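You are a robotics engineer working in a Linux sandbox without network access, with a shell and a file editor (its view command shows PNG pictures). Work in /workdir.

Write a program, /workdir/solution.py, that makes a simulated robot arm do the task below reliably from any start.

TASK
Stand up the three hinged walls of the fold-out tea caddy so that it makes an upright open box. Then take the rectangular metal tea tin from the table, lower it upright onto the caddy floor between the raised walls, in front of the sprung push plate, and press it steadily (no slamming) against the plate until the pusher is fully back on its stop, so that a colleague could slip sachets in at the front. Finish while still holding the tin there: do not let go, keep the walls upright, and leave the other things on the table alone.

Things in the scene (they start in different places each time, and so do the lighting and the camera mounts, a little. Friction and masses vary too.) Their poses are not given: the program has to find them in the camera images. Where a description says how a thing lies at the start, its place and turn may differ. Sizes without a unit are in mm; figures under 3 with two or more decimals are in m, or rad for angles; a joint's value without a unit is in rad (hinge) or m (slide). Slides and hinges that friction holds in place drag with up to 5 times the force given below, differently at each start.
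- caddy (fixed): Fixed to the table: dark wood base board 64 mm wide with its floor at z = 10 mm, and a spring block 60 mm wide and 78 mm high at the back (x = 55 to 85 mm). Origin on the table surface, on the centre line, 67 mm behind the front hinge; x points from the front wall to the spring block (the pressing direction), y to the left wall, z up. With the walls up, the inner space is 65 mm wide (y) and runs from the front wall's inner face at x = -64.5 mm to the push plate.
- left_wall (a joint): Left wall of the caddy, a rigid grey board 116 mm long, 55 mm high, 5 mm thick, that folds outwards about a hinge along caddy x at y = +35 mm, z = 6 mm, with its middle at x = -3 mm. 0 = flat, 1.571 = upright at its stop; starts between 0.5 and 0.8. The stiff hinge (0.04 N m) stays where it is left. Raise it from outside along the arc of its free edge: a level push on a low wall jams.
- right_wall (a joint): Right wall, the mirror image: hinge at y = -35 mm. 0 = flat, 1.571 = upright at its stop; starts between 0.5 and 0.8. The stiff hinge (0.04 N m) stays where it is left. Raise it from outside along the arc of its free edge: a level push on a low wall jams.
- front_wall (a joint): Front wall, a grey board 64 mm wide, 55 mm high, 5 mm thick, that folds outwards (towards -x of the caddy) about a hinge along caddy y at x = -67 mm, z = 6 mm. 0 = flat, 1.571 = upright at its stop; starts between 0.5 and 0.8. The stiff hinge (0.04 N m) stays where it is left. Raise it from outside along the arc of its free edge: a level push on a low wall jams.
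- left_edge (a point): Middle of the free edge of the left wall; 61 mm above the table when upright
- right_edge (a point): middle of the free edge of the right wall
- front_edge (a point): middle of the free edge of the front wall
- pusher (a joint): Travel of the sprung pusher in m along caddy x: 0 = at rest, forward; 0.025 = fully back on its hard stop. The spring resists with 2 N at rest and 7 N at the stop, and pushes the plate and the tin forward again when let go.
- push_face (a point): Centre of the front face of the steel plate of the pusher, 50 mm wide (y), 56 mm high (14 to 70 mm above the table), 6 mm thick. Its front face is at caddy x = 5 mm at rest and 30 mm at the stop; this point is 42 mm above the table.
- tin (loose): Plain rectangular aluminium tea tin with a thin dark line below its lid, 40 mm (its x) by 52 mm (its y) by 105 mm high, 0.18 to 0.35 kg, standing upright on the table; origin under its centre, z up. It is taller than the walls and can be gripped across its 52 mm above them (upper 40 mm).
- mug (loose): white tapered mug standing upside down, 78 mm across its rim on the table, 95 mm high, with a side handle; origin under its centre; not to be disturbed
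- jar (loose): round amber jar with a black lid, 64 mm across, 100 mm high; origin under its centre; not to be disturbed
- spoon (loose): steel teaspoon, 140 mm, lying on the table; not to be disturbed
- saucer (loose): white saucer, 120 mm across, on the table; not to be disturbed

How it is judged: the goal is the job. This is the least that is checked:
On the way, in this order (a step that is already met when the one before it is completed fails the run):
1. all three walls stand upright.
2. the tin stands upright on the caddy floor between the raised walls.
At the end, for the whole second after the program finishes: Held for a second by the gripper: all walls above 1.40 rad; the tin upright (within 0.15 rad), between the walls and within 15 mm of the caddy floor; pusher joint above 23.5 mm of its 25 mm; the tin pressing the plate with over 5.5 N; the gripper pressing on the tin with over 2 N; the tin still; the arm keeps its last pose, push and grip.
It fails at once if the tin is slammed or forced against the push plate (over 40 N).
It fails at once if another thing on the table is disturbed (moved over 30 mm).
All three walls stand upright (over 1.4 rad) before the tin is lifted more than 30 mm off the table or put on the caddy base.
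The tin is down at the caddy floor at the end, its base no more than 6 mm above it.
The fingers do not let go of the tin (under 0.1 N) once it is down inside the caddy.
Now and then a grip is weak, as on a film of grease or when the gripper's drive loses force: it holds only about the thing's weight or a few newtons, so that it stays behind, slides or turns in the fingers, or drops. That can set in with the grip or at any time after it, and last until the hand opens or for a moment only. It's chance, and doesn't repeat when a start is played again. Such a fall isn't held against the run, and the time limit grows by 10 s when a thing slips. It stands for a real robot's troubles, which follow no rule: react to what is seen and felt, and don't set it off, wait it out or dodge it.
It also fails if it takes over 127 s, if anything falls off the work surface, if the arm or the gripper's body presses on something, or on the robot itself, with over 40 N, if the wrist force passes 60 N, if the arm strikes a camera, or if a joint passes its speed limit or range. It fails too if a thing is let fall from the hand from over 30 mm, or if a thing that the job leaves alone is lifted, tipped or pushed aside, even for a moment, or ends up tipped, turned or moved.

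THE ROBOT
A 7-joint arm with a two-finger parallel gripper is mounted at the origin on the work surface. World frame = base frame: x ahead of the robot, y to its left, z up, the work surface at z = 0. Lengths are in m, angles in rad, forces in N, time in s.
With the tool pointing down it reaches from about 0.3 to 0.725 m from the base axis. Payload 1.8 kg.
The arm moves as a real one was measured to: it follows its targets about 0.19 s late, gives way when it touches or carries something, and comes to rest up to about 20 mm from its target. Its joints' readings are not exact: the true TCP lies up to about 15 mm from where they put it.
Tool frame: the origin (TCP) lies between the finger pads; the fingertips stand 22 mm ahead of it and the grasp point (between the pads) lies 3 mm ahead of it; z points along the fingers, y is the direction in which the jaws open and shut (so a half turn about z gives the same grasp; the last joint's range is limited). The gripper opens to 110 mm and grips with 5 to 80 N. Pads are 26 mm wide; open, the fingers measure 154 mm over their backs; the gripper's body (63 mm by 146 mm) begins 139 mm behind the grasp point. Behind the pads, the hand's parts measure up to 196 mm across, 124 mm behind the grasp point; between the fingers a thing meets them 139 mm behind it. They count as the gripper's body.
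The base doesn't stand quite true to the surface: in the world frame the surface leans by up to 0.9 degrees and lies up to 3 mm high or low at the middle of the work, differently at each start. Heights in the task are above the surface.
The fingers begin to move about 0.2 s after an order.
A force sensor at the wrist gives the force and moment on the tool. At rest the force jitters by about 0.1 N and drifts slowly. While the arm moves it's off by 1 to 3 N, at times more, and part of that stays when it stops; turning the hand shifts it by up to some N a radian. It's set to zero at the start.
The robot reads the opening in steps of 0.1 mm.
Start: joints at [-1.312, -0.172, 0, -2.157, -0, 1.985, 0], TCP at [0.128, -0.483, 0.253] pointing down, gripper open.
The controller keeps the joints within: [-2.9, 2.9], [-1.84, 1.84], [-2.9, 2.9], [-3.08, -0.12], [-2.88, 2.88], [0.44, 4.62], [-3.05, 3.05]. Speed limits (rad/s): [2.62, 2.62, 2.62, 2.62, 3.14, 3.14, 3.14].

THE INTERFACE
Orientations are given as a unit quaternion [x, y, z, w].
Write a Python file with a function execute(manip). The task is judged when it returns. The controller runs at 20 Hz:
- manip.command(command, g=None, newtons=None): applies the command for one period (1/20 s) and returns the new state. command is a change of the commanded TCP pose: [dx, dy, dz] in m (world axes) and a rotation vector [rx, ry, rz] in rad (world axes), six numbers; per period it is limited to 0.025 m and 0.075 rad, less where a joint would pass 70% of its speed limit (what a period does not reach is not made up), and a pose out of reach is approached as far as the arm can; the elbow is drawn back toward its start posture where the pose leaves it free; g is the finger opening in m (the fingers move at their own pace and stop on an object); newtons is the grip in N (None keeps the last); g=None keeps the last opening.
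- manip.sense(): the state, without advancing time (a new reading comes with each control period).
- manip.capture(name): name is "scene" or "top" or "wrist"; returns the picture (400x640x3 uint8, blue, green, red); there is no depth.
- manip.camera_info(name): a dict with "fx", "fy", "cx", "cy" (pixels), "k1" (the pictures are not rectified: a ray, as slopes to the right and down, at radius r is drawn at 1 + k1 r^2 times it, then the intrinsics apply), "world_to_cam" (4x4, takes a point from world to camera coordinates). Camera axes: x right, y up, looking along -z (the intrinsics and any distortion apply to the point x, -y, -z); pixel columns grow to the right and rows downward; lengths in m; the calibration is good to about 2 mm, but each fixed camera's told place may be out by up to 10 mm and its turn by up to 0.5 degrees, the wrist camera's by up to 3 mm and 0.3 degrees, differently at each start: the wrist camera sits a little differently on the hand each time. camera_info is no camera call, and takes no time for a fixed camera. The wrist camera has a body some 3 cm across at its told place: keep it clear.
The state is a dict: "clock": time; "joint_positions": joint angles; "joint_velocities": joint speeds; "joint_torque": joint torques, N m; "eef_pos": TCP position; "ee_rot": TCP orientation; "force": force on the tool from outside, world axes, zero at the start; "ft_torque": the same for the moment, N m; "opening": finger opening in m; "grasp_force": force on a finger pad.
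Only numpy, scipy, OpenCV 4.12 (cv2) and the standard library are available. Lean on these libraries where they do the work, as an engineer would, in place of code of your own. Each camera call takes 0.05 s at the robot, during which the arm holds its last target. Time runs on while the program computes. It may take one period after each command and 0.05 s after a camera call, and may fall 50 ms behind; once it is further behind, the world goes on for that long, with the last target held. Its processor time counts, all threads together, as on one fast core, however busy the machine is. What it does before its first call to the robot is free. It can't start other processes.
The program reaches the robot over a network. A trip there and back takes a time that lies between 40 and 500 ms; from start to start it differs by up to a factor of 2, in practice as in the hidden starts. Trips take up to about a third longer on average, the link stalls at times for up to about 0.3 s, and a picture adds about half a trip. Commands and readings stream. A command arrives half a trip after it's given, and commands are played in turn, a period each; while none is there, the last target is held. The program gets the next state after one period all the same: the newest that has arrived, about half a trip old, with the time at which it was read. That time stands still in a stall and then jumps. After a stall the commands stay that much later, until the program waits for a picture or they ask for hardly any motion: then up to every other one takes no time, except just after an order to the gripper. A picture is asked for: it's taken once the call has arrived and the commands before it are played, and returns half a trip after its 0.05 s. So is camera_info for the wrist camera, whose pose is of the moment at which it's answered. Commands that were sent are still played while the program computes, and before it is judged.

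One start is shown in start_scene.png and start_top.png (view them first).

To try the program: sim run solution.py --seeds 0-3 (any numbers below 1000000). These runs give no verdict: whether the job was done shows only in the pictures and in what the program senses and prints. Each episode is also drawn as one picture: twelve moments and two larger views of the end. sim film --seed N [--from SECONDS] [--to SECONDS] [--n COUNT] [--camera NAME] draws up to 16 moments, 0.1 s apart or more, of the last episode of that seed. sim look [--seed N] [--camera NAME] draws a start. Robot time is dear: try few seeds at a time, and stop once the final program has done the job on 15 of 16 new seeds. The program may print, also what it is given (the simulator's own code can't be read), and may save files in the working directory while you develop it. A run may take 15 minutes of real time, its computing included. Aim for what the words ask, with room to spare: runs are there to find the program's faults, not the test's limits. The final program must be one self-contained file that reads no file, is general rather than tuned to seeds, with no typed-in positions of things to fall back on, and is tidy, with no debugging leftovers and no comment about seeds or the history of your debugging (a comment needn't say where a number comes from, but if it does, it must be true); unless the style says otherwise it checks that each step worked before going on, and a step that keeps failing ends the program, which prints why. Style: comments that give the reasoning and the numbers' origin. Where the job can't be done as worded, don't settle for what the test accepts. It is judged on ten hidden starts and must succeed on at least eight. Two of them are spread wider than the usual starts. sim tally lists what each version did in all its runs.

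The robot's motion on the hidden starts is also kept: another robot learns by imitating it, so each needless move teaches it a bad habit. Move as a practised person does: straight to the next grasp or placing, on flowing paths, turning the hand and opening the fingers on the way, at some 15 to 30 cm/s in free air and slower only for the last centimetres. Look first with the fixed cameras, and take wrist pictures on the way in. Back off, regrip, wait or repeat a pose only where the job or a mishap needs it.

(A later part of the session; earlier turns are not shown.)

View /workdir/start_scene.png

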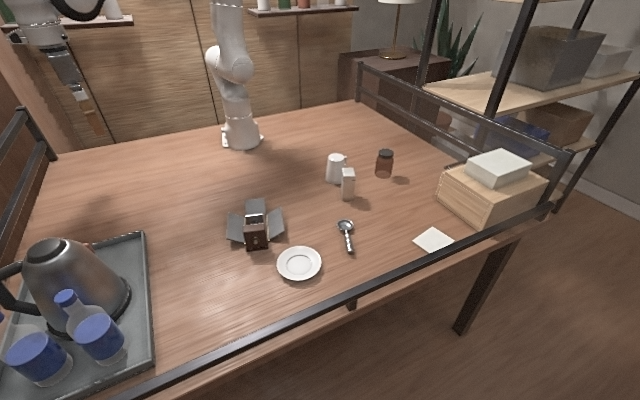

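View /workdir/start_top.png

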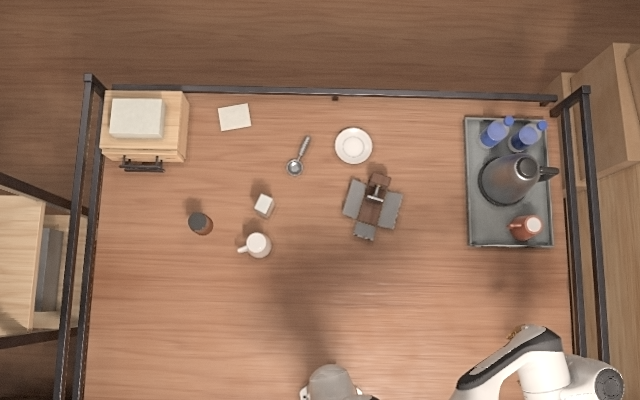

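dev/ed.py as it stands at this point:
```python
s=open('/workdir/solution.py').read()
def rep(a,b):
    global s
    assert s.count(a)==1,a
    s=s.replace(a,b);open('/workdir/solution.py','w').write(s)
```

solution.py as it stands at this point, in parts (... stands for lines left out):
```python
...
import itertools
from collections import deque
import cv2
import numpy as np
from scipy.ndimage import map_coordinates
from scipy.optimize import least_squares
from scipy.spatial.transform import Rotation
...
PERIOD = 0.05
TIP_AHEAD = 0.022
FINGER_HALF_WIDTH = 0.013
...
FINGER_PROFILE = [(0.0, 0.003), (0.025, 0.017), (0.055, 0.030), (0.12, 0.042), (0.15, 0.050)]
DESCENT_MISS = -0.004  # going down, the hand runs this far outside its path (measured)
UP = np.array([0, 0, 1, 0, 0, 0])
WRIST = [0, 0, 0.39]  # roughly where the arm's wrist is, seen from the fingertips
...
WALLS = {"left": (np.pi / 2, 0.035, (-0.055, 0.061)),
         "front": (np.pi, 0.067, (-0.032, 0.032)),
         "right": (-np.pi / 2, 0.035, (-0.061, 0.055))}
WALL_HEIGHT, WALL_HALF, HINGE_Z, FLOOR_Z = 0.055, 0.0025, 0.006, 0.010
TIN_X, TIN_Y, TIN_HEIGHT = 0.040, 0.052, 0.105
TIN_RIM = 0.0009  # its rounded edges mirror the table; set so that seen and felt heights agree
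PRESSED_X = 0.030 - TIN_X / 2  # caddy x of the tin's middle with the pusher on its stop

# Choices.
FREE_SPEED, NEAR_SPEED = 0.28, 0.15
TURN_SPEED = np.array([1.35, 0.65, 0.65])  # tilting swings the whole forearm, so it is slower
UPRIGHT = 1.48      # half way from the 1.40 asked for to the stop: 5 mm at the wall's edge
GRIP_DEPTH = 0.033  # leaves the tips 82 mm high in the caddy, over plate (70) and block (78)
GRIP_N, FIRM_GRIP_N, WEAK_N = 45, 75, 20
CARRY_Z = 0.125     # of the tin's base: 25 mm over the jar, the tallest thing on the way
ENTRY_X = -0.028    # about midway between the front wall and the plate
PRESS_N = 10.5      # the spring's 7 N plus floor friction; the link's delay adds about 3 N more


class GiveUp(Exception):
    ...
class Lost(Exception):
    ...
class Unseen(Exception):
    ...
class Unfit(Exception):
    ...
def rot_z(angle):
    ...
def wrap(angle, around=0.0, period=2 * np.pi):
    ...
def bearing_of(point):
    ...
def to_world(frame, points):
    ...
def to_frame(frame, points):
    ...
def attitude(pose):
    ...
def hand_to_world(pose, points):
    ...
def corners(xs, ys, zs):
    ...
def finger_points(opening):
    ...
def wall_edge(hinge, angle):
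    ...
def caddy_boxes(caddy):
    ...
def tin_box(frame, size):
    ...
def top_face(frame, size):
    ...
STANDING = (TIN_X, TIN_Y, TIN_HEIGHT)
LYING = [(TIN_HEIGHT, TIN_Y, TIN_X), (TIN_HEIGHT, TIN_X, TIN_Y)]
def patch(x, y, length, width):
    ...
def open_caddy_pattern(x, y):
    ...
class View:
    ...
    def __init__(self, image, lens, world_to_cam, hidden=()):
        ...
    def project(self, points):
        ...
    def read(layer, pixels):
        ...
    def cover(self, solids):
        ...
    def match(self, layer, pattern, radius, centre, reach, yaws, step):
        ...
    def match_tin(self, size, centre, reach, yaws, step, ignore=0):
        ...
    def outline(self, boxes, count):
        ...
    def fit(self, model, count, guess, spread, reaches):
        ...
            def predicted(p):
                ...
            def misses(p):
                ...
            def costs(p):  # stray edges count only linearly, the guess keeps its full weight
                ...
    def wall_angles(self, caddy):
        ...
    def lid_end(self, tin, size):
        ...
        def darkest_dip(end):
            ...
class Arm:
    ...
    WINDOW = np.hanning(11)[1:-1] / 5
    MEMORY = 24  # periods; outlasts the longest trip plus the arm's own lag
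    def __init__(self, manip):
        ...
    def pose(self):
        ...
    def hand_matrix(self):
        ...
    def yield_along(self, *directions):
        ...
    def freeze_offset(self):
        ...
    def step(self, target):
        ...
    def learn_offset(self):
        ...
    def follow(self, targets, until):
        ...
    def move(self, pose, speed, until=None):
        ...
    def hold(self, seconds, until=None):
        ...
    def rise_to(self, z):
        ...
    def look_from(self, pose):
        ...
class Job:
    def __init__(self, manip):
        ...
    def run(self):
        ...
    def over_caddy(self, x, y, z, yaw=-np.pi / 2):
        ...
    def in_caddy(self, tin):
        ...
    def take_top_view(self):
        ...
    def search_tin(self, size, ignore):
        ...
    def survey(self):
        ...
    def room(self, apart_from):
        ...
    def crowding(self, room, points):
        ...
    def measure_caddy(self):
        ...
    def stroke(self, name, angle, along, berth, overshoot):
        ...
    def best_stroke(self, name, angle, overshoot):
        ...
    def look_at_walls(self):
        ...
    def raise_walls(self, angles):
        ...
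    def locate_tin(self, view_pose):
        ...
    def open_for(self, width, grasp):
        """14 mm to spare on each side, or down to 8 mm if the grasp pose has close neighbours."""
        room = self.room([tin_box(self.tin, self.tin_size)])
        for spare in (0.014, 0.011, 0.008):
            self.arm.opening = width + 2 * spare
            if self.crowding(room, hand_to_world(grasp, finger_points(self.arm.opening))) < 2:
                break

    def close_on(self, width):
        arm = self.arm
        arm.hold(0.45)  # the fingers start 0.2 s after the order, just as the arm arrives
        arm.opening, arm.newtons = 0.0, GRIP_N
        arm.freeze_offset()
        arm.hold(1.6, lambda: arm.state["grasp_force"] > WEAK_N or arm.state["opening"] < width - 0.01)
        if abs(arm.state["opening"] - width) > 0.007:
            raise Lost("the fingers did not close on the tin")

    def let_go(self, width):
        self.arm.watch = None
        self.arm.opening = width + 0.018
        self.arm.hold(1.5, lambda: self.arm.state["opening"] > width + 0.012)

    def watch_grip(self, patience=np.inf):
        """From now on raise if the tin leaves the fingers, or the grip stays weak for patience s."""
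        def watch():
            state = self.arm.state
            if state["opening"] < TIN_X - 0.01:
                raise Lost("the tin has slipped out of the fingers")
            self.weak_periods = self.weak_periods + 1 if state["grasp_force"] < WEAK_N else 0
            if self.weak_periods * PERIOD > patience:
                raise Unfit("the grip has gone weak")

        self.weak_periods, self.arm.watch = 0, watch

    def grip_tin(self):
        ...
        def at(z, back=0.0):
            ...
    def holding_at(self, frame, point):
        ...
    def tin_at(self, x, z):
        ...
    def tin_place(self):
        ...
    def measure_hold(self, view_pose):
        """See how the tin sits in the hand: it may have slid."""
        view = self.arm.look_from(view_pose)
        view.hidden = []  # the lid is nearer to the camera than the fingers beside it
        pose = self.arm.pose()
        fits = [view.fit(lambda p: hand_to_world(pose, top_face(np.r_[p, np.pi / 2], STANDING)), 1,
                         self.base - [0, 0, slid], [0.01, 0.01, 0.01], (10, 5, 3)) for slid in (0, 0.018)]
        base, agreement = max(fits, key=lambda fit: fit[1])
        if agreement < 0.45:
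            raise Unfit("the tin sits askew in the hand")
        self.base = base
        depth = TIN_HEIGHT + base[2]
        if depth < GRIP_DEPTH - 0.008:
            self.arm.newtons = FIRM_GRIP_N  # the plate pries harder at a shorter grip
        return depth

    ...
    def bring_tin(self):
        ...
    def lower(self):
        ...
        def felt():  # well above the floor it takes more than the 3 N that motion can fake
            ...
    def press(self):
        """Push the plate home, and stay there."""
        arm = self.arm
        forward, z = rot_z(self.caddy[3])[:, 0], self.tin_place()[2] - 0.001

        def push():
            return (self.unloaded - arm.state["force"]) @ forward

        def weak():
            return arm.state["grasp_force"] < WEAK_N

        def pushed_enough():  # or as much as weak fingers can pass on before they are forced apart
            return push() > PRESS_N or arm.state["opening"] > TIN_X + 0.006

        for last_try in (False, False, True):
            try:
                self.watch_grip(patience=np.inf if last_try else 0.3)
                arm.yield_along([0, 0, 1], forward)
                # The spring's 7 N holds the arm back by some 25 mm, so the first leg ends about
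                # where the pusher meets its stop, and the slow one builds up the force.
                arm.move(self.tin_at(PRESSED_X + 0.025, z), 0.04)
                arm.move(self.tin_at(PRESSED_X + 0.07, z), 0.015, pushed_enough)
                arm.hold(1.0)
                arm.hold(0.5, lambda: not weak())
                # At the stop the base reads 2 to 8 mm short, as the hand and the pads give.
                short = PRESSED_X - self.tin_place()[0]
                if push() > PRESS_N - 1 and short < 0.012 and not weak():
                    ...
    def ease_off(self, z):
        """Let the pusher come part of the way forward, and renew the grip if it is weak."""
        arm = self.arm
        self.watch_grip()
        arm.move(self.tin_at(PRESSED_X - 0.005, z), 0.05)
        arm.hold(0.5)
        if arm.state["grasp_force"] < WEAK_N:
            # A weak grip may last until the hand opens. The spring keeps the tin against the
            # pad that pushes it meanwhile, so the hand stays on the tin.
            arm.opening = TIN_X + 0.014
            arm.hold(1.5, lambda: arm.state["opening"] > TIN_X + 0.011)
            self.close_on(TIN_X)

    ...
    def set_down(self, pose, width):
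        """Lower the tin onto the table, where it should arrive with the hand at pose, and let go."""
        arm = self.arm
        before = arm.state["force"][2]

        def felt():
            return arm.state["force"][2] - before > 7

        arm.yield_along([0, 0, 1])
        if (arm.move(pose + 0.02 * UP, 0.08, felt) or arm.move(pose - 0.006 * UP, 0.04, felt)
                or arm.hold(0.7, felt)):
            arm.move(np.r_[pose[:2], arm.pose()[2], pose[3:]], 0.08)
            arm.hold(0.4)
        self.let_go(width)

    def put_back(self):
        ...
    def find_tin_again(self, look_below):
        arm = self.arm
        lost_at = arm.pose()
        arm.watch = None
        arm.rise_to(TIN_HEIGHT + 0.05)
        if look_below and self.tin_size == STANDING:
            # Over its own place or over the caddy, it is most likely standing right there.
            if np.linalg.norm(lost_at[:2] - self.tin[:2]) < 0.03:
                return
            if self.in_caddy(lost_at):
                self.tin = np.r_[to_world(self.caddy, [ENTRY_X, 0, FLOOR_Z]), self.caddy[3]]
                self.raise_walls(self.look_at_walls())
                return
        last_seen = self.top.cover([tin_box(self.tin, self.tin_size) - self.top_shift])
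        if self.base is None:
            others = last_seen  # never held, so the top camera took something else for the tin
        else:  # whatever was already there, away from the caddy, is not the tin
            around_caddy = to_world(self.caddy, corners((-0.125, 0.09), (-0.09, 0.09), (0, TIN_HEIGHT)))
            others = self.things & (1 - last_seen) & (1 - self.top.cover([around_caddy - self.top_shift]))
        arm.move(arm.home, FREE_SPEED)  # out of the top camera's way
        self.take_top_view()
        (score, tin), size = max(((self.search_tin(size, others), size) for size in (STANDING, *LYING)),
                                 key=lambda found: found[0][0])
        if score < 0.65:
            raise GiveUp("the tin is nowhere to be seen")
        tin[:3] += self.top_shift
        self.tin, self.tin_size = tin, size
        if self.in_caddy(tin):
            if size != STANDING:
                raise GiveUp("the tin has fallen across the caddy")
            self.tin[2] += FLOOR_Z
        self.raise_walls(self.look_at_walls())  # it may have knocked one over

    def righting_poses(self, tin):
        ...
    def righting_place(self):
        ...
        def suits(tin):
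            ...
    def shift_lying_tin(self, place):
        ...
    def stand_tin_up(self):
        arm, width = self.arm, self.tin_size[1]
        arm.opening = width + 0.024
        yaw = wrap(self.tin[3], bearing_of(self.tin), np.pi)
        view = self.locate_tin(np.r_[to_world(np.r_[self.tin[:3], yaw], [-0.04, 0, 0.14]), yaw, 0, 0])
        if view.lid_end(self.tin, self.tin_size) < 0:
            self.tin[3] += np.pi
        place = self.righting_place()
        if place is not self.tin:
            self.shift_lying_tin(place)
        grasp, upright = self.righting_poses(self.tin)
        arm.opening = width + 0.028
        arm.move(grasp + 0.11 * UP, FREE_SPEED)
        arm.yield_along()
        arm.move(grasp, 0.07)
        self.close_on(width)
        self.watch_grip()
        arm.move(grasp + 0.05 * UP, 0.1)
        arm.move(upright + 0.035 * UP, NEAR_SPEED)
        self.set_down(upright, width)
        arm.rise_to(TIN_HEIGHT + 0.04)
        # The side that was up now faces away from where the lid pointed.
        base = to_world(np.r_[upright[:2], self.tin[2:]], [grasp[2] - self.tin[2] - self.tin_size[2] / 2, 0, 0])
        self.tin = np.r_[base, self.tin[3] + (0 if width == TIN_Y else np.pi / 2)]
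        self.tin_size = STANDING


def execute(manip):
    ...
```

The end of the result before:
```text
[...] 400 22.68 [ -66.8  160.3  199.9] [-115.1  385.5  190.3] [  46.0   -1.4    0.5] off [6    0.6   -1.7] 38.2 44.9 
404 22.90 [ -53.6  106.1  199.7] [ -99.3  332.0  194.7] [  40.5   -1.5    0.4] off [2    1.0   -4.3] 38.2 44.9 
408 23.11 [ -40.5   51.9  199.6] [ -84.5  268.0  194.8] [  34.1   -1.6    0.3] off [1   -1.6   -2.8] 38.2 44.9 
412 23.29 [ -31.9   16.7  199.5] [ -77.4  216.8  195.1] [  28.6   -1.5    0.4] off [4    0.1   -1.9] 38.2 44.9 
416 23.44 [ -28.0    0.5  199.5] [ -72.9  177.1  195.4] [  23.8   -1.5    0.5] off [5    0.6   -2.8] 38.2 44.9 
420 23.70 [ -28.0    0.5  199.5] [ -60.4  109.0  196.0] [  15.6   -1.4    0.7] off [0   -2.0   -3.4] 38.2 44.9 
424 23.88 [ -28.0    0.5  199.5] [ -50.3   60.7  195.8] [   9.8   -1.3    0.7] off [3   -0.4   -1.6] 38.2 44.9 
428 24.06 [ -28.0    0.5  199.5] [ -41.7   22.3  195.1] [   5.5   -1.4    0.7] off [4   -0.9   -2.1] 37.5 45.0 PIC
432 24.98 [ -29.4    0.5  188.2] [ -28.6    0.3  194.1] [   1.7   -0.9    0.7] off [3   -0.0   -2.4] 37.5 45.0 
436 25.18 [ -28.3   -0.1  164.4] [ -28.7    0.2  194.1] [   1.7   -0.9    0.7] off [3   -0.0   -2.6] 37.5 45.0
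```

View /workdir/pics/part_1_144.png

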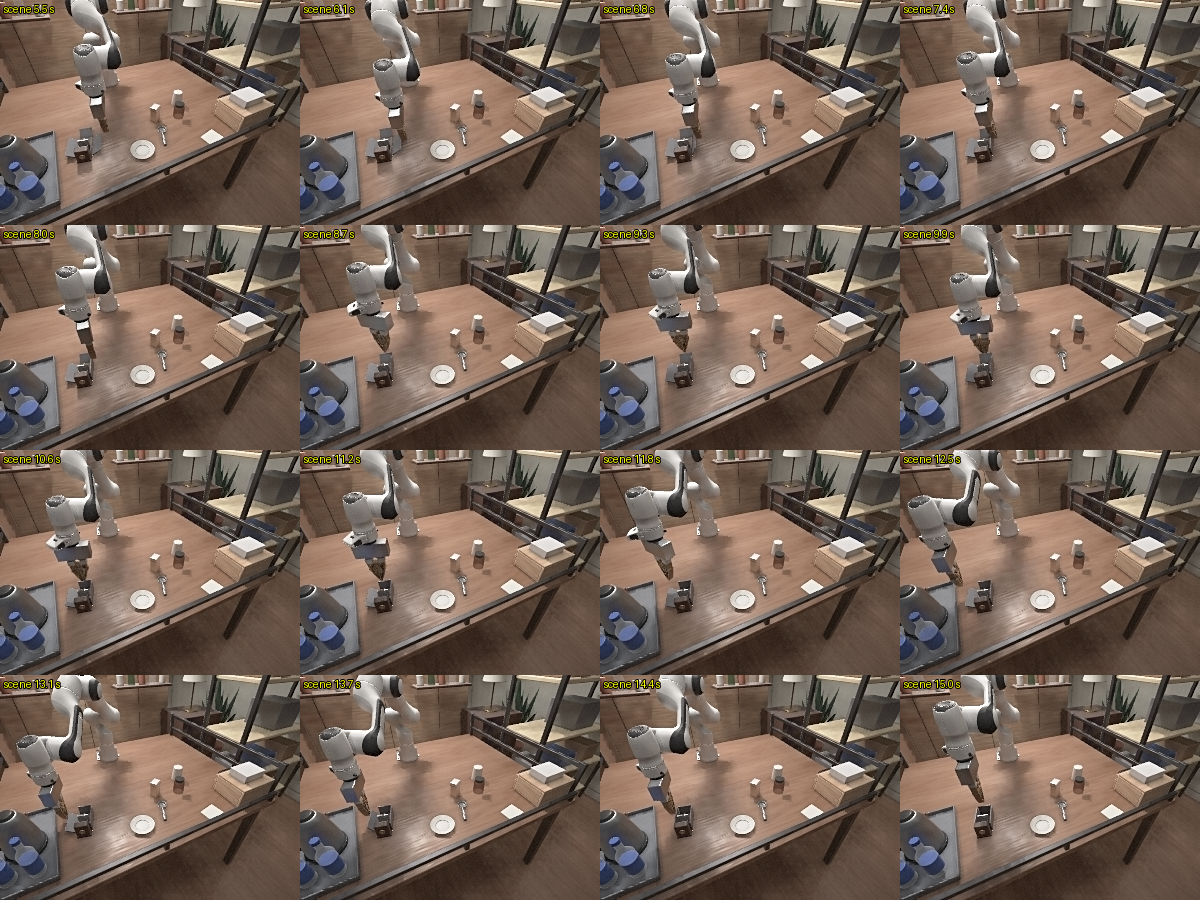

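```bash
cd /workdir; cat > dev/ed6.py <<'E'
from ed import *
import ed
a=s.index("    def close_on(");b=s.index("    def watch_grip")
rep(s[a:b],'''    def open_off(self, width):
        """Open 7 mm a side from a tin of this width."""
        self.arm.opening = width + 0.014
        self.arm.hold(1.5, lambda: self.arm.state["opening"] > width + 0.011)

    def close_on(self, width):
        arm = self.arm
        arm.hold(0.45)  # the fingers start 0.2 s after the order, just as the arm arrives
        arm.freeze_offset()
        for again in (False, True):
            if again:  # a weak grip may last until the hand opens
                self.open_off(width)
            arm.opening, arm.newtons = 0.0, GRIP_N
            arm.hold(1.6, lambda: not self.grip_is_weak() or arm.state["opening"] < width - 0.01)
            if abs(arm.state["opening"] - width) > 0.007:
                raise Lost("the fingers did not close on the tin")
            if not self.grip_is_weak():
                break

    def grip_is_weak(self):
        return self.arm.state["grasp_force"] < WEAK_N

''')
rep('''            state = self.arm.state
            if state["opening"] < TIN_X - 0.01:''','''            if self.arm.state["opening"] < TIN_X - 0.01:''')
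rep('''if state["grasp_force"] < WEAK_N else 0''','''if self.grip_is_weak() else 0''')
rep('''        def weak():
            return arm.state["grasp_force"] < WEAK_N

''','')
rep("lambda: not weak())","lambda: not self.grip_is_weak())")
rep("and not weak():","and not self.grip_is_weak():")
rep('''        if arm.state["grasp_force"] < WEAK_N:
            # A weak grip may last until the hand opens. The spring keeps the tin against the
            # pad that pushes it meanwhile, so the hand stays on the tin.
            arm.opening = TIN_X + 0.014
            arm.hold(1.5, lambda: arm.state["opening"] > TIN_X + 0.011)
''','''        if self.grip_is_weak():
            # The spring keeps the tin against the pad that pushes it, so the hand stays on the tin.
            self.open_off(TIN_X)
''')
rep("        self.let_go(width)\n","        arm.watch = None\n        self.open_off(width)\n")
rep("GRIP_DEPTH = 0.033  # leaves the tips 82 mm high in the caddy, over plate (70) and block (78)","GRIP_DEPTH = 0.035  # leaves the tips 80 mm high in the caddy, 10 mm over the plate")
rep("GRIP_N, FIRM_GRIP_N, WEAK_N = 45, 75, 20","GRIP_N, FIRM_GRIP_N = 45, 75  # some 13 times the heaviest tin's weight; more after a slip\nWEAK_N = 20         # pad force below which the drive has lost its grip")
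rep("if depth < GRIP_DEPTH - 0.008:","if depth < GRIP_DEPTH - 0.012:")
rep('''        # The side that was up now faces away from where the lid pointed.''','''        # The tin has turned about the fingertips, which were a little below its middle line.''')
E
python3 dev/ed6.py; sed -n '/^class Job/,$p' solution.py; awk 'length>120' solution.py; python3 -m pyflakes solution.py 2>&1 | head
```

```text
class Job:
    def __init__(self, manip):
        self.manip = manip
        self.arm = Arm(manip)
        self.top = self.things = None  # the newest top picture, and a mask of what is in the way
        self.top_shift = np.zeros(3)   # from places in that picture to the arm's own coordinates
        self.caddy = None              # frame and starting wall angles
        self.centre_y = 0.0            # the middle between the raised walls, in the caddy's frame
        self.tin, self.tin_size = None, STANDING  # where and how the tin rests, or last rested
        self.base = None               # middle of the held tin's base, in the hand's frame
        self.unloaded = None           # wrist force with the tin touching nothing but the pads
        self.weak_periods = 0

    def run(self):
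        self.survey()
        self.raise_walls(self.measure_caddy())
        self.tin[:3] += self.top_shift
        for _ in range(6):
            try:
                if self.tin_size != STANDING:
                    self.stand_tin_up()
                self.grip_tin()
                if not self.in_caddy(self.tin):
                    self.bring_tin()
                self.press()
                return
            except (Lost, Unseen) as mishap:
                print("Recovering:", mishap)
                self.find_tin_again(look_below=isinstance(mishap, Lost))
            except Unfit as mishap:
                print("Starting over with the tin:", mishap)
        raise GiveUp("the tin did not get into the caddy in six tries")

    def over_caddy(self, x, y, z, yaw=-np.pi / 2):
        return np.r_[to_world(self.caddy, [x, y, z]), self.caddy[3] + yaw, 0, 0]

    def in_caddy(self, tin):
        x, y, _ = to_frame(self.caddy, tin[:3])
        return -0.065 < x < 0.03 and abs(y) < 0.033

    # The overview.

    def take_top_view(self):
        lens = self.manip.camera_info("top")
        self.top = View(self.manip.capture("top"), lens, lens["world_to_cam"])
        # The opening removes streaks of glare on the wood.
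        self.things = cv2.morphologyEx((self.top.grey > 0.4).astype(np.uint8), cv2.MORPH_OPEN, np.ones((3, 3)))

    def search_tin(self, size, ignore):
        """Look for the tin everywhere the arm can reach."""
        return self.top.match_tin(size, (0.5, 0.1, 0), (0.3, 0.55), np.arange(0, np.pi, 0.13), 0.003, ignore)

    def survey(self):
        for _ in range(3):
            self.take_top_view()
            score, x, y, yaw = self.top.match(self.top.grey, open_caddy_pattern, 0.124, (0.55, 0, 0.022),
                                              (0.25, 0.42), np.arange(-1.2, 1.21, 0.08), 0.004)
            self.caddy, agreement = self.top.fit(caddy_boxes, 3, [x, y, 0, yaw, 0.65, 0.65, 0.65],
                                                 [0.02, 0.02, 0.001, 0.1, 0.1, 0.1, 0.1], (3, 2))
            tin_score, self.tin = self.search_tin(STANDING, self.top.cover(caddy_boxes(self.caddy)))
            if score > 0.55 and agreement > 0.5 and tin_score > 0.7:  # true matches score over 0.7 and about 0.9
                return
        raise GiveUp("the top camera does not show the caddy and the tin")

    def room(self, apart_from):
        """Distance from each pixel of the top picture to the nearest thing but the given solids."""
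        things = self.things & (1 - self.top.cover([solid - self.top_shift for solid in apart_from]))
        height = np.linalg.inv(self.top.world_to_cam)[2, 3] - TIN_HEIGHT
        return cv2.distanceTransform(1 - things, cv2.DIST_L2, 5) * height / self.top.lens["fx"]

    def crowding(self, room, points):
        """Zero if the points keep 20 mm from all things, which are taken to be as tall as the tin.
        Of the tall ones only the top shows, so each point is also looked up at that height."""
        points = points.reshape(-1, 3) - self.top_shift
        points = points[points[:, 2] < TIN_HEIGHT + 0.005]
        points = np.r_[points, points * [1, 1, 0] + [0, 0, 0.1]]
        return np.sum(np.clip(1 - View.read(room, self.top.project(points)) / 0.02, 0, 1) ** 2)

    # The walls.

    def measure_caddy(self):
        """Take the caddy's frame from the wrist camera, on the way to the left wall."""
        self.arm.opening, self.arm.newtons = 0.0, GRIP_N
        rough = self.caddy
        for height in (0.15, 0.19):
            view = self.arm.look_from(self.over_caddy(-0.03, 0.055, height))
            _, x, y, yaw = view.match(view.grey, open_caddy_pattern, 0.124, rough[:3] + [0, 0, 0.022],
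                                      (0.06, 0.06), rough[3] + np.array([-0.06, 0, 0.06]), 0.003)
            caddy, agreement = view.fit(caddy_boxes, 3, [x, y, 0, yaw, *rough[4:]],
                                        [0.01, 0.01, 0.01, 0.1, 0.1, 0.1, 0.1], (10, 5, 3))
            if agreement > 0.7:
                self.caddy, self.top_shift = caddy, caddy[:3] - rough[:3]
                return caddy[4:]
        raise GiveUp("the wrist camera does not show the caddy")

    def stroke(self, name, angle, along, berth, overshoot):
        """Legs (pose, speed) that take the shut fingers down outside a wall, berth clear of it,
        scoop it up along the arc of its edge, press it home and leave."""
        bearing, hinge, _ = WALLS[name]
        # The fingers' flat side does the pushing: their tapered backs would press the wall down.
        yaw = 0 if name == "front" else -np.pi / 2
        hinge += FINGER_HALF_WIDTH
        out, high = wall_edge(hinge, angle)
        # The tips start 28 mm below the edge and end 15 mm below it. Rising faster than the edge
        # makes friction help, and makes up for the soft arm sagging under the push.
        low = max(high - 0.028, 0.008)
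        legs = [(out + berth, 0.078, FREE_SPEED), (out + berth, low, NEAR_SPEED), (out + 0.004, low, 0.05)]
        for step in np.linspace(angle, np.pi / 2, 5)[1:]:
            out, high = wall_edge(hinge, step)
            legs.append((out, high - 0.015, 0.07))
        # The last millimetre is slow to let the lagging arm get there.
        legs += [(out - overshoot, high - 0.015, 0.07), (out - overshoot - 0.001, high - 0.015, 0.005),
                 (out + 0.004, high - 0.011, NEAR_SPEED), (out + 0.012, 0.080, NEAR_SPEED)]
        return [(self.over_caddy(*rot_z(bearing) @ [r, along, z], yaw), speed) for r, z, speed in legs]

    def best_stroke(self, name, angle, overshoot):
        """The first stroke, in order of preference, that keeps the fingers clear of other things."""
        floor = to_world(self.caddy, corners((-0.07, 0.085), (-0.035, 0.035), (FLOOR_Z,)))
        room, fingers = self.room([*caddy_boxes(self.caddy), floor]), finger_points(0)
        if name == "front":
            places = (0, -0.02, 0.02)
        else:  # towards the front for choice, where the way to the next wall is shortest
            places = np.sign(WALLS[name][0]) * np.array([0.025, 0.04, 0.052, 0, -0.025, -0.045])
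        rated = []
        for rank, (berth, along) in enumerate(itertools.product((0.014, 0.009), places)):
            legs = self.stroke(name, angle, along, berth, overshoot)
            crowding = self.crowding(room, hand_to_world(legs[1][0], fingers))
            rated.append((crowding + 0.1 * rank, rank, legs))
            if crowding == 0:
                break
        return min(rated)[2]

    def look_at_walls(self):
        return self.arm.look_from(self.over_caddy(-0.03, 0.06, 0.14)).wall_angles(self.caddy)

    def raise_walls(self, angles):
        # Sideways the arm gives about 3 mm per newton (measured), and the stiffest hinge takes
        # 3.6 N at the edge; the first overshoot covers that and the camera's error.
        for overshoot in (0.019, 0.026, 0.032):
            strokes = [self.best_stroke(name, angle, overshoot)
                       for name, angle in zip(WALLS, angles) if angle < UPRIGHT]
            if not strokes:
                break
            self.arm.opening = 0.0
            self.arm.freeze_offset()
            for pose, speed in itertools.chain(*strokes):
                self.arm.move(pose, speed)
            x, y, _ = to_frame(self.caddy, self.arm.goal[:3])
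            self.arm.move(self.over_caddy(0.8 * x, 0.8 * y, 0.11), FREE_SPEED)
            angles = self.look_at_walls()
        if min(angles) < UPRIGHT:
            raise GiveUp(f"the walls (left, front, right) stay at {np.round(angles, 2)} rad")
        self.centre_y = WALL_HEIGHT * (angles[2] - angles[0]) / 2

    # Taking the tin.

    def locate_tin(self, view_pose):
        """Refine self.tin from a wrist picture, which is returned."""
        size, yaws = self.tin_size, self.tin[3] + np.arange(-0.4, 0.41, 0.1)
        for higher in (0, 0.04):  # a second angle changes what the metal mirrors
            view = self.arm.look_from(view_pose + higher * UP)
            score, rough = view.match_tin(size, self.tin[:3], (0.04, 0.04), yaws, 0.002)
            if self.in_caddy(rough) and score > 0.5:
                self.tin = rough  # between grey walls the lid has no edges against wood to fit
                return view
            tin, agreement = view.fit(lambda p: top_face(p, size), 1, rough, [0.01, 0.01, 0.002, 0.1], (6, 3))
            if score > 0.6 and agreement > 0.65:
                self.tin = tin
                return view
        raise Unseen("the wrist camera does not show the tin where it should be")

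    def open_for(self, width, grasp):
        """14 mm to spare on each side, or down to 8 mm if the grasp pose has close neighbours."""
        room = self.room([tin_box(self.tin, self.tin_size)])
        for spare in (0.014, 0.011, 0.008):
            self.arm.opening = width + 2 * spare
            if self.crowding(room, hand_to_world(grasp, finger_points(self.arm.opening))) < 2:
                break

    def open_off(self, width):
        """Open 7 mm a side from a tin of this width."""
        self.arm.opening = width + 0.014
        self.arm.hold(1.5, lambda: self.arm.state["opening"] > width + 0.011)

    def close_on(self, width):
        arm = self.arm
        arm.hold(0.45)  # the fingers start 0.2 s after the order, just as the arm arrives
        arm.freeze_offset()
        for again in (False, True):
            if again:  # a weak grip may last until the hand opens
                self.open_off(width)
            arm.opening, arm.newtons = 0.0, GRIP_N
            arm.hold(1.6, lambda: not self.grip_is_weak() or arm.state["opening"] < width - 0.01)
            if abs(arm.state["opening"] - width) > 0.007:
                raise Lost("the fingers did not close on the tin")
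            if not self.grip_is_weak():
                break

    def grip_is_weak(self):
        return self.arm.state["grasp_force"] < WEAK_N

    def watch_grip(self, patience=np.inf):
        """From now on raise if the tin leaves the fingers, or the grip stays weak for patience s."""
        def watch():
            if self.arm.state["opening"] < TIN_X - 0.01:
                raise Lost("the tin has slipped out of the fingers")
            self.weak_periods = self.weak_periods + 1 if self.grip_is_weak() else 0
            if self.weak_periods * PERIOD > patience:
                raise Unfit("the grip has gone weak")

        self.weak_periods, self.arm.watch = 0, watch

    def grip_tin(self):
        arm = self.arm

        def at(z, back=0.0):
            return np.r_[to_world(self.tin, [0, back, z]), self.tin[3] - np.pi / 2, 0, 0]

        # Of the two equal grasps take the one with less turn to the caddy, unless the last joint
        # (about bearing minus yaw) would come within 0.35 rad of its limit.
        self.tin[3] = wrap(self.tin[3], max(self.caddy[3], bearing_of(self.tin) - 2.7 + np.pi), np.pi)
        self.open_for(TIN_X, at(TIN_HEIGHT - GRIP_DEPTH))
        self.locate_tin(at(TIN_HEIGHT + 0.04, back=0.02))  # a little back, so the tips hide nothing
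        self.unloaded = arm.state["force"]
        arm.move(at(TIN_HEIGHT + 0.017), 0.1)
        arm.move(at(TIN_HEIGHT - GRIP_DEPTH), 0.08)
        self.close_on(TIN_X)
        pose = arm.pose()
        self.base = attitude(pose).inv().apply(self.tin[:3] - pose[:3]) * [1, 0, 1]  # the jaws centre it

    def holding_at(self, frame, point):
        """The hand pose that puts the tin's base at a point of a frame, squared up to it."""
        pose = np.r_[to_world(frame, point), frame[3] - np.pi / 2, 0, 0]
        pose[:3] -= attitude(pose).apply(self.base)
        return pose

    def tin_at(self, x, z):
        return self.holding_at(self.caddy, [x, self.centre_y, z])

    def tin_place(self):
        """Where the held tin's base is now, in the caddy's frame."""
        return to_frame(self.caddy, hand_to_world(self.arm.pose(), self.base))

    def measure_hold(self, view_pose):
        """See how the tin sits in the hand: it may have slid."""
        view = self.arm.look_from(view_pose)
        view.hidden = []  # the lid is nearer to the camera than the fingers beside it
        pose = self.arm.pose()
        fits = [view.fit(lambda p: hand_to_world(pose, top_face(np.r_[p, np.pi / 2], STANDING)), 1,
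                         self.base - [0, 0, slid], [0.01, 0.01, 0.01], (10, 5, 3)) for slid in (0, 0.018)]
        base, agreement = max(fits, key=lambda fit: fit[1])
        if agreement < 0.45:
            raise Unfit("the tin sits askew in the hand")
        self.base = base
        depth = TIN_HEIGHT + base[2]
        if depth < GRIP_DEPTH - 0.012:
            self.arm.newtons = FIRM_GRIP_N  # the plate pries harder at a shorter grip
        return depth

    # Into the caddy.

    def bring_tin(self):
        """Lift the tin, carry it over and lower it; if that goes wrong, put it back."""
        arm = self.arm
        try:
            self.watch_grip(patience=1.0)
            arm.move(self.holding_at(self.tin, [0, 0, CARRY_Z]), NEAR_SPEED)
            if self.measure_hold(self.tin_at(ENTRY_X, CARRY_Z)) < 0.015:
                raise Unfit("the tin has slid to the fingertips")
            self.watch_grip()  # from here on the caddy is the nearest place to set it down
            self.lower()
        except Unfit:
            self.put_back()
            raise

    def lower(self):
        arm = self.arm
        self.unloaded = arm.state["force"]

        def felt():  # well above the floor it takes more than the 3 N that motion can fake
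            near_floor = self.tin_place()[2] < FLOOR_Z + 0.006
            return arm.state["force"][2] - self.unloaded[2] > (2 if near_floor else 5.5)

        touched = (arm.move(self.tin_at(ENTRY_X, 0.08), 0.12, felt)
                   or arm.move(self.tin_at(ENTRY_X, 0.025), 0.06, felt))
        # The touch is reported up to 0.9 s late, so aim only a little below the floor at a time.
        arm.yield_along([0, 0, 1])
        for below in (0.008, 0.014, 0.020):
            touched = (touched or arm.move(self.tin_at(ENTRY_X + 0.002, FLOOR_Z - below), 0.035, felt)
                       or arm.hold(1.1, felt))
        if not touched:
            raise Unfit("the tin does not meet the caddy's floor")
        height = self.tin_place()[2]
        if height > FLOOR_Z + 0.008:  # either it has slid in the fingers, or it is on a wall
            self.measure_hold(self.tin_at(ENTRY_X, height))
            if self.tin_place()[2] > FLOOR_Z + 0.02:
                raise Unfit("the tin has caught on the caddy's rim")

    def press(self):
        """Push the plate home, and stay there."""
        arm = self.arm
        forward, z = rot_z(self.caddy[3])[:, 0], self.tin_place()[2] - 0.001

        def push():
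            return (self.unloaded - arm.state["force"]) @ forward

        def pushed_enough():  # or as much as weak fingers can pass on before they are forced apart
            return push() > PRESS_N or arm.state["opening"] > TIN_X + 0.006

        for last_try in (False, False, True):
            try:
                self.watch_grip(patience=np.inf if last_try else 0.3)
                arm.yield_along([0, 0, 1], forward)
                # The spring's 7 N holds the arm back by some 25 mm, so the first leg ends about
                # where the pusher meets its stop, and the slow one builds up the force.
                arm.move(self.tin_at(PRESSED_X + 0.025, z), 0.04)
                arm.move(self.tin_at(PRESSED_X + 0.07, z), 0.015, pushed_enough)
                arm.hold(1.0)
                arm.hold(0.5, lambda: not self.grip_is_weak())
                # At the stop the base reads 2 to 8 mm short, as the hand and the pads give.
                short = PRESSED_X - self.tin_place()[0]
                if push() > PRESS_N - 1 and short < 0.012 and not self.grip_is_weak():
                    print(f"Done: holding the tin against the pusher's stop with {push():.1f} N.")
                    return
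                raise Unfit(f"pushing with {push():.1f} N, gripping with {arm.state['grasp_force']:.0f} N, "
                            f"the tin reads {short * 1000:.0f} mm short of the stop")
            except Unfit as mishap:
                if last_try:
                    raise GiveUp(f"the press keeps failing: {mishap}") from None
                print("Pressing again:", mishap)
                self.ease_off(z)

    def ease_off(self, z):
        """Let the pusher come part of the way forward, and renew the grip if it is weak."""
        arm = self.arm
        self.watch_grip()
        arm.move(self.tin_at(PRESSED_X - 0.005, z), 0.05)
        arm.hold(0.5)
        if self.grip_is_weak():
            # The spring keeps the tin against the pad that pushes it, so the hand stays on the tin.
            self.open_off(TIN_X)
            self.close_on(TIN_X)

    # Mishaps.

    def set_down(self, pose, width):
        """Lower the tin onto the table, where it should arrive with the hand at pose, and let go."""
        arm = self.arm
        before = arm.state["force"][2]

        def felt():
            return arm.state["force"][2] - before > 7

        arm.yield_along([0, 0, 1])
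        if (arm.move(pose + 0.02 * UP, 0.08, felt) or arm.move(pose - 0.006 * UP, 0.04, felt)
                or arm.hold(0.7, felt)):
            arm.move(np.r_[pose[:2], arm.pose()[2], pose[3:]], 0.08)
            arm.hold(0.4)
        arm.watch = None
        self.open_off(width)

    def put_back(self):
        """Return the held tin to where it stood, the one place known to be free."""
        arm = self.arm
        self.watch_grip()
        was_lowered = self.in_caddy(arm.goal) and self.tin_place()[2] < CARRY_Z - 0.03
        above = self.holding_at(self.tin, [0, 0, CARRY_Z])
        if np.linalg.norm((above - arm.goal)[:2]) > 0.005:
            arm.rise_to(above[2])
            arm.move(above, FREE_SPEED)
        self.set_down(self.holding_at(self.tin, [0, 0, 0]), TIN_X)
        arm.rise_to(TIN_HEIGHT + 0.04)
        if was_lowered:
            self.raise_walls(self.look_at_walls())

    def find_tin_again(self, look_below):
        arm = self.arm
        lost_at = arm.pose()
        arm.watch = None
        arm.rise_to(TIN_HEIGHT + 0.05)
        if look_below and self.tin_size == STANDING:
            # Over its own place or over the caddy, it is most likely standing right there.
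            if np.linalg.norm(lost_at[:2] - self.tin[:2]) < 0.03:
                return
            if self.in_caddy(lost_at):
                self.tin = np.r_[to_world(self.caddy, [ENTRY_X, 0, FLOOR_Z]), self.caddy[3]]
                self.raise_walls(self.look_at_walls())
                return
        last_seen = self.top.cover([tin_box(self.tin, self.tin_size) - self.top_shift])
        if self.base is None:
            others = last_seen  # never held, so the top camera took something else for the tin
        else:  # whatever was already there, away from the caddy, is not the tin
            around_caddy = to_world(self.caddy, corners((-0.125, 0.09), (-0.09, 0.09), (0, TIN_HEIGHT)))
            others = self.things & (1 - last_seen) & (1 - self.top.cover([around_caddy - self.top_shift]))
        arm.move(arm.home, FREE_SPEED)  # out of the top camera's way
        self.take_top_view()
        (score, tin), size = max(((self.search_tin(size, others), size) for size in (STANDING, *LYING)),
                                 key=lambda found: found[0][0])
        if score < 0.65:
            raise GiveUp("the tin is nowhere to be seen")
        tin[:3] += self.top_shift
        self.tin, self.tin_size = tin, size
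        if self.in_caddy(tin):
            if size != STANDING:
                raise GiveUp("the tin has fallen across the caddy")
            self.tin[2] += FLOOR_Z
        self.raise_walls(self.look_at_walls())  # it may have knocked one over

    def righting_poses(self, tin):
        """Hand poses for standing up a lying tin whose frame's x points to the lid: the grasp,
        tilted 45 degrees over the lid, and the same grasp with the tin upright."""
        hold, low = 0.060, 0.017  # the tips: just past the tin's middle, their corner 8 mm off the table
        tips = to_world(tin, [hold - TIN_HEIGHT / 2, 0, 0])
        yaw = wrap(tin[3] + np.pi, bearing_of(tin))  # the camera on the upper side
        return (np.r_[tips + [0, 0, low], yaw, -np.pi / 4, 0], np.r_[tips + [0, 0, hold], yaw, np.pi / 4, 0])

    def righting_place(self):
        """The frame nearest to the lying tin's from which it can be stood up: within the wrist's
        reach and the last joint's range, and clear of other things."""
        room, fingers = self.room([tin_box(self.tin, self.tin_size)]), finger_points(0.08)
        caddy = to_world(self.caddy, [-0.01, 0, 0])

        def suits(tin):
            for pose in self.righting_poses(tin):
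                wrist = hand_to_world(pose, WRIST)
                if not 0.33 < np.hypot(*wrist[:2]) < 0.72 or abs(bearing_of(wrist) - pose[3]) > 2.3:
                    return False
                points = np.r_[hand_to_world(pose, fingers).reshape(-1, 3), tin_box(tin, self.tin_size)]
                if self.crowding(room, points) > 0 or np.hypot(*(points - caddy).T[:2]).min() < 0.11:
                    return False
            return True

        places = [np.r_[to_world(np.r_[0, 0, self.tin[2], bearing], [radius, 0, 0]), bearing + side]
                  for radius in (0.4, 0.47, 0.54) for bearing in np.arange(-0.6, 1.0, 0.15)
                  for side in (-np.pi / 2, np.pi / 2)]
        places.sort(key=lambda p: np.hypot(*(p - self.tin)[:2]) + 0.1 * abs(wrap(p[3] - self.tin[3])))
        for place in [self.tin, *places]:
            if suits(place):
                return place
        raise GiveUp("there is no room to stand the fallen tin up")

    def shift_lying_tin(self, place):
        arm, width = self.arm, self.tin_size[1]
        turn = wrap(place[3] - self.tin[3])
        middle = (bearing_of(self.tin) + bearing_of(place)) / 2
        yaw = wrap(self.tin[3], middle - turn / 2, np.pi)  # shares the turn out over the last joint's range
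        start, end = np.r_[self.tin[:3], yaw, 0, 0], np.r_[place[:3], yaw + turn, 0, 0]
        self.open_for(width, start + 0.012 * UP)
        arm.move(start + 0.12 * UP, FREE_SPEED)
        arm.move(start + 0.012 * UP, 0.1)
        self.close_on(width)
        self.watch_grip()
        arm.move(start + 0.14 * UP, NEAR_SPEED)
        arm.move(end + 0.14 * UP, FREE_SPEED)
        self.set_down(end + 0.012 * UP, width)
        arm.rise_to(0.13)
        self.tin = place.copy()

    def stand_tin_up(self):
        arm, width = self.arm, self.tin_size[1]
        arm.opening = width + 0.024
        yaw = wrap(self.tin[3], bearing_of(self.tin), np.pi)
        view = self.locate_tin(np.r_[to_world(np.r_[self.tin[:3], yaw], [-0.04, 0, 0.14]), yaw, 0, 0])
        if view.lid_end(self.tin, self.tin_size) < 0:
            self.tin[3] += np.pi
        place = self.righting_place()
        if place is not self.tin:
            self.shift_lying_tin(place)
        grasp, upright = self.righting_poses(self.tin)
        arm.opening = width + 0.028
        arm.move(grasp + 0.11 * UP, FREE_SPEED)
        arm.yield_along()
        arm.move(grasp, 0.07)
        self.close_on(width)
        self.watch_grip()
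        arm.move(grasp + 0.05 * UP, 0.1)
        arm.move(upright + 0.035 * UP, NEAR_SPEED)
        self.set_down(upright, width)
        arm.rise_to(TIN_HEIGHT + 0.04)
        # The tin has turned about the fingertips, which were a little below its middle line.
        base = to_world(np.r_[upright[:2], self.tin[2:]], [grasp[2] - self.tin[2] - self.tin_size[2] / 2, 0, 0])
        self.tin = np.r_[base, self.tin[3] + (0 if width == TIN_Y else np.pi / 2)]
        self.tin_size = STANDING


def execute(manip):
    try:
        Job(manip).run()
    except GiveUp as reason:
        print("Stopped:", reason)
```

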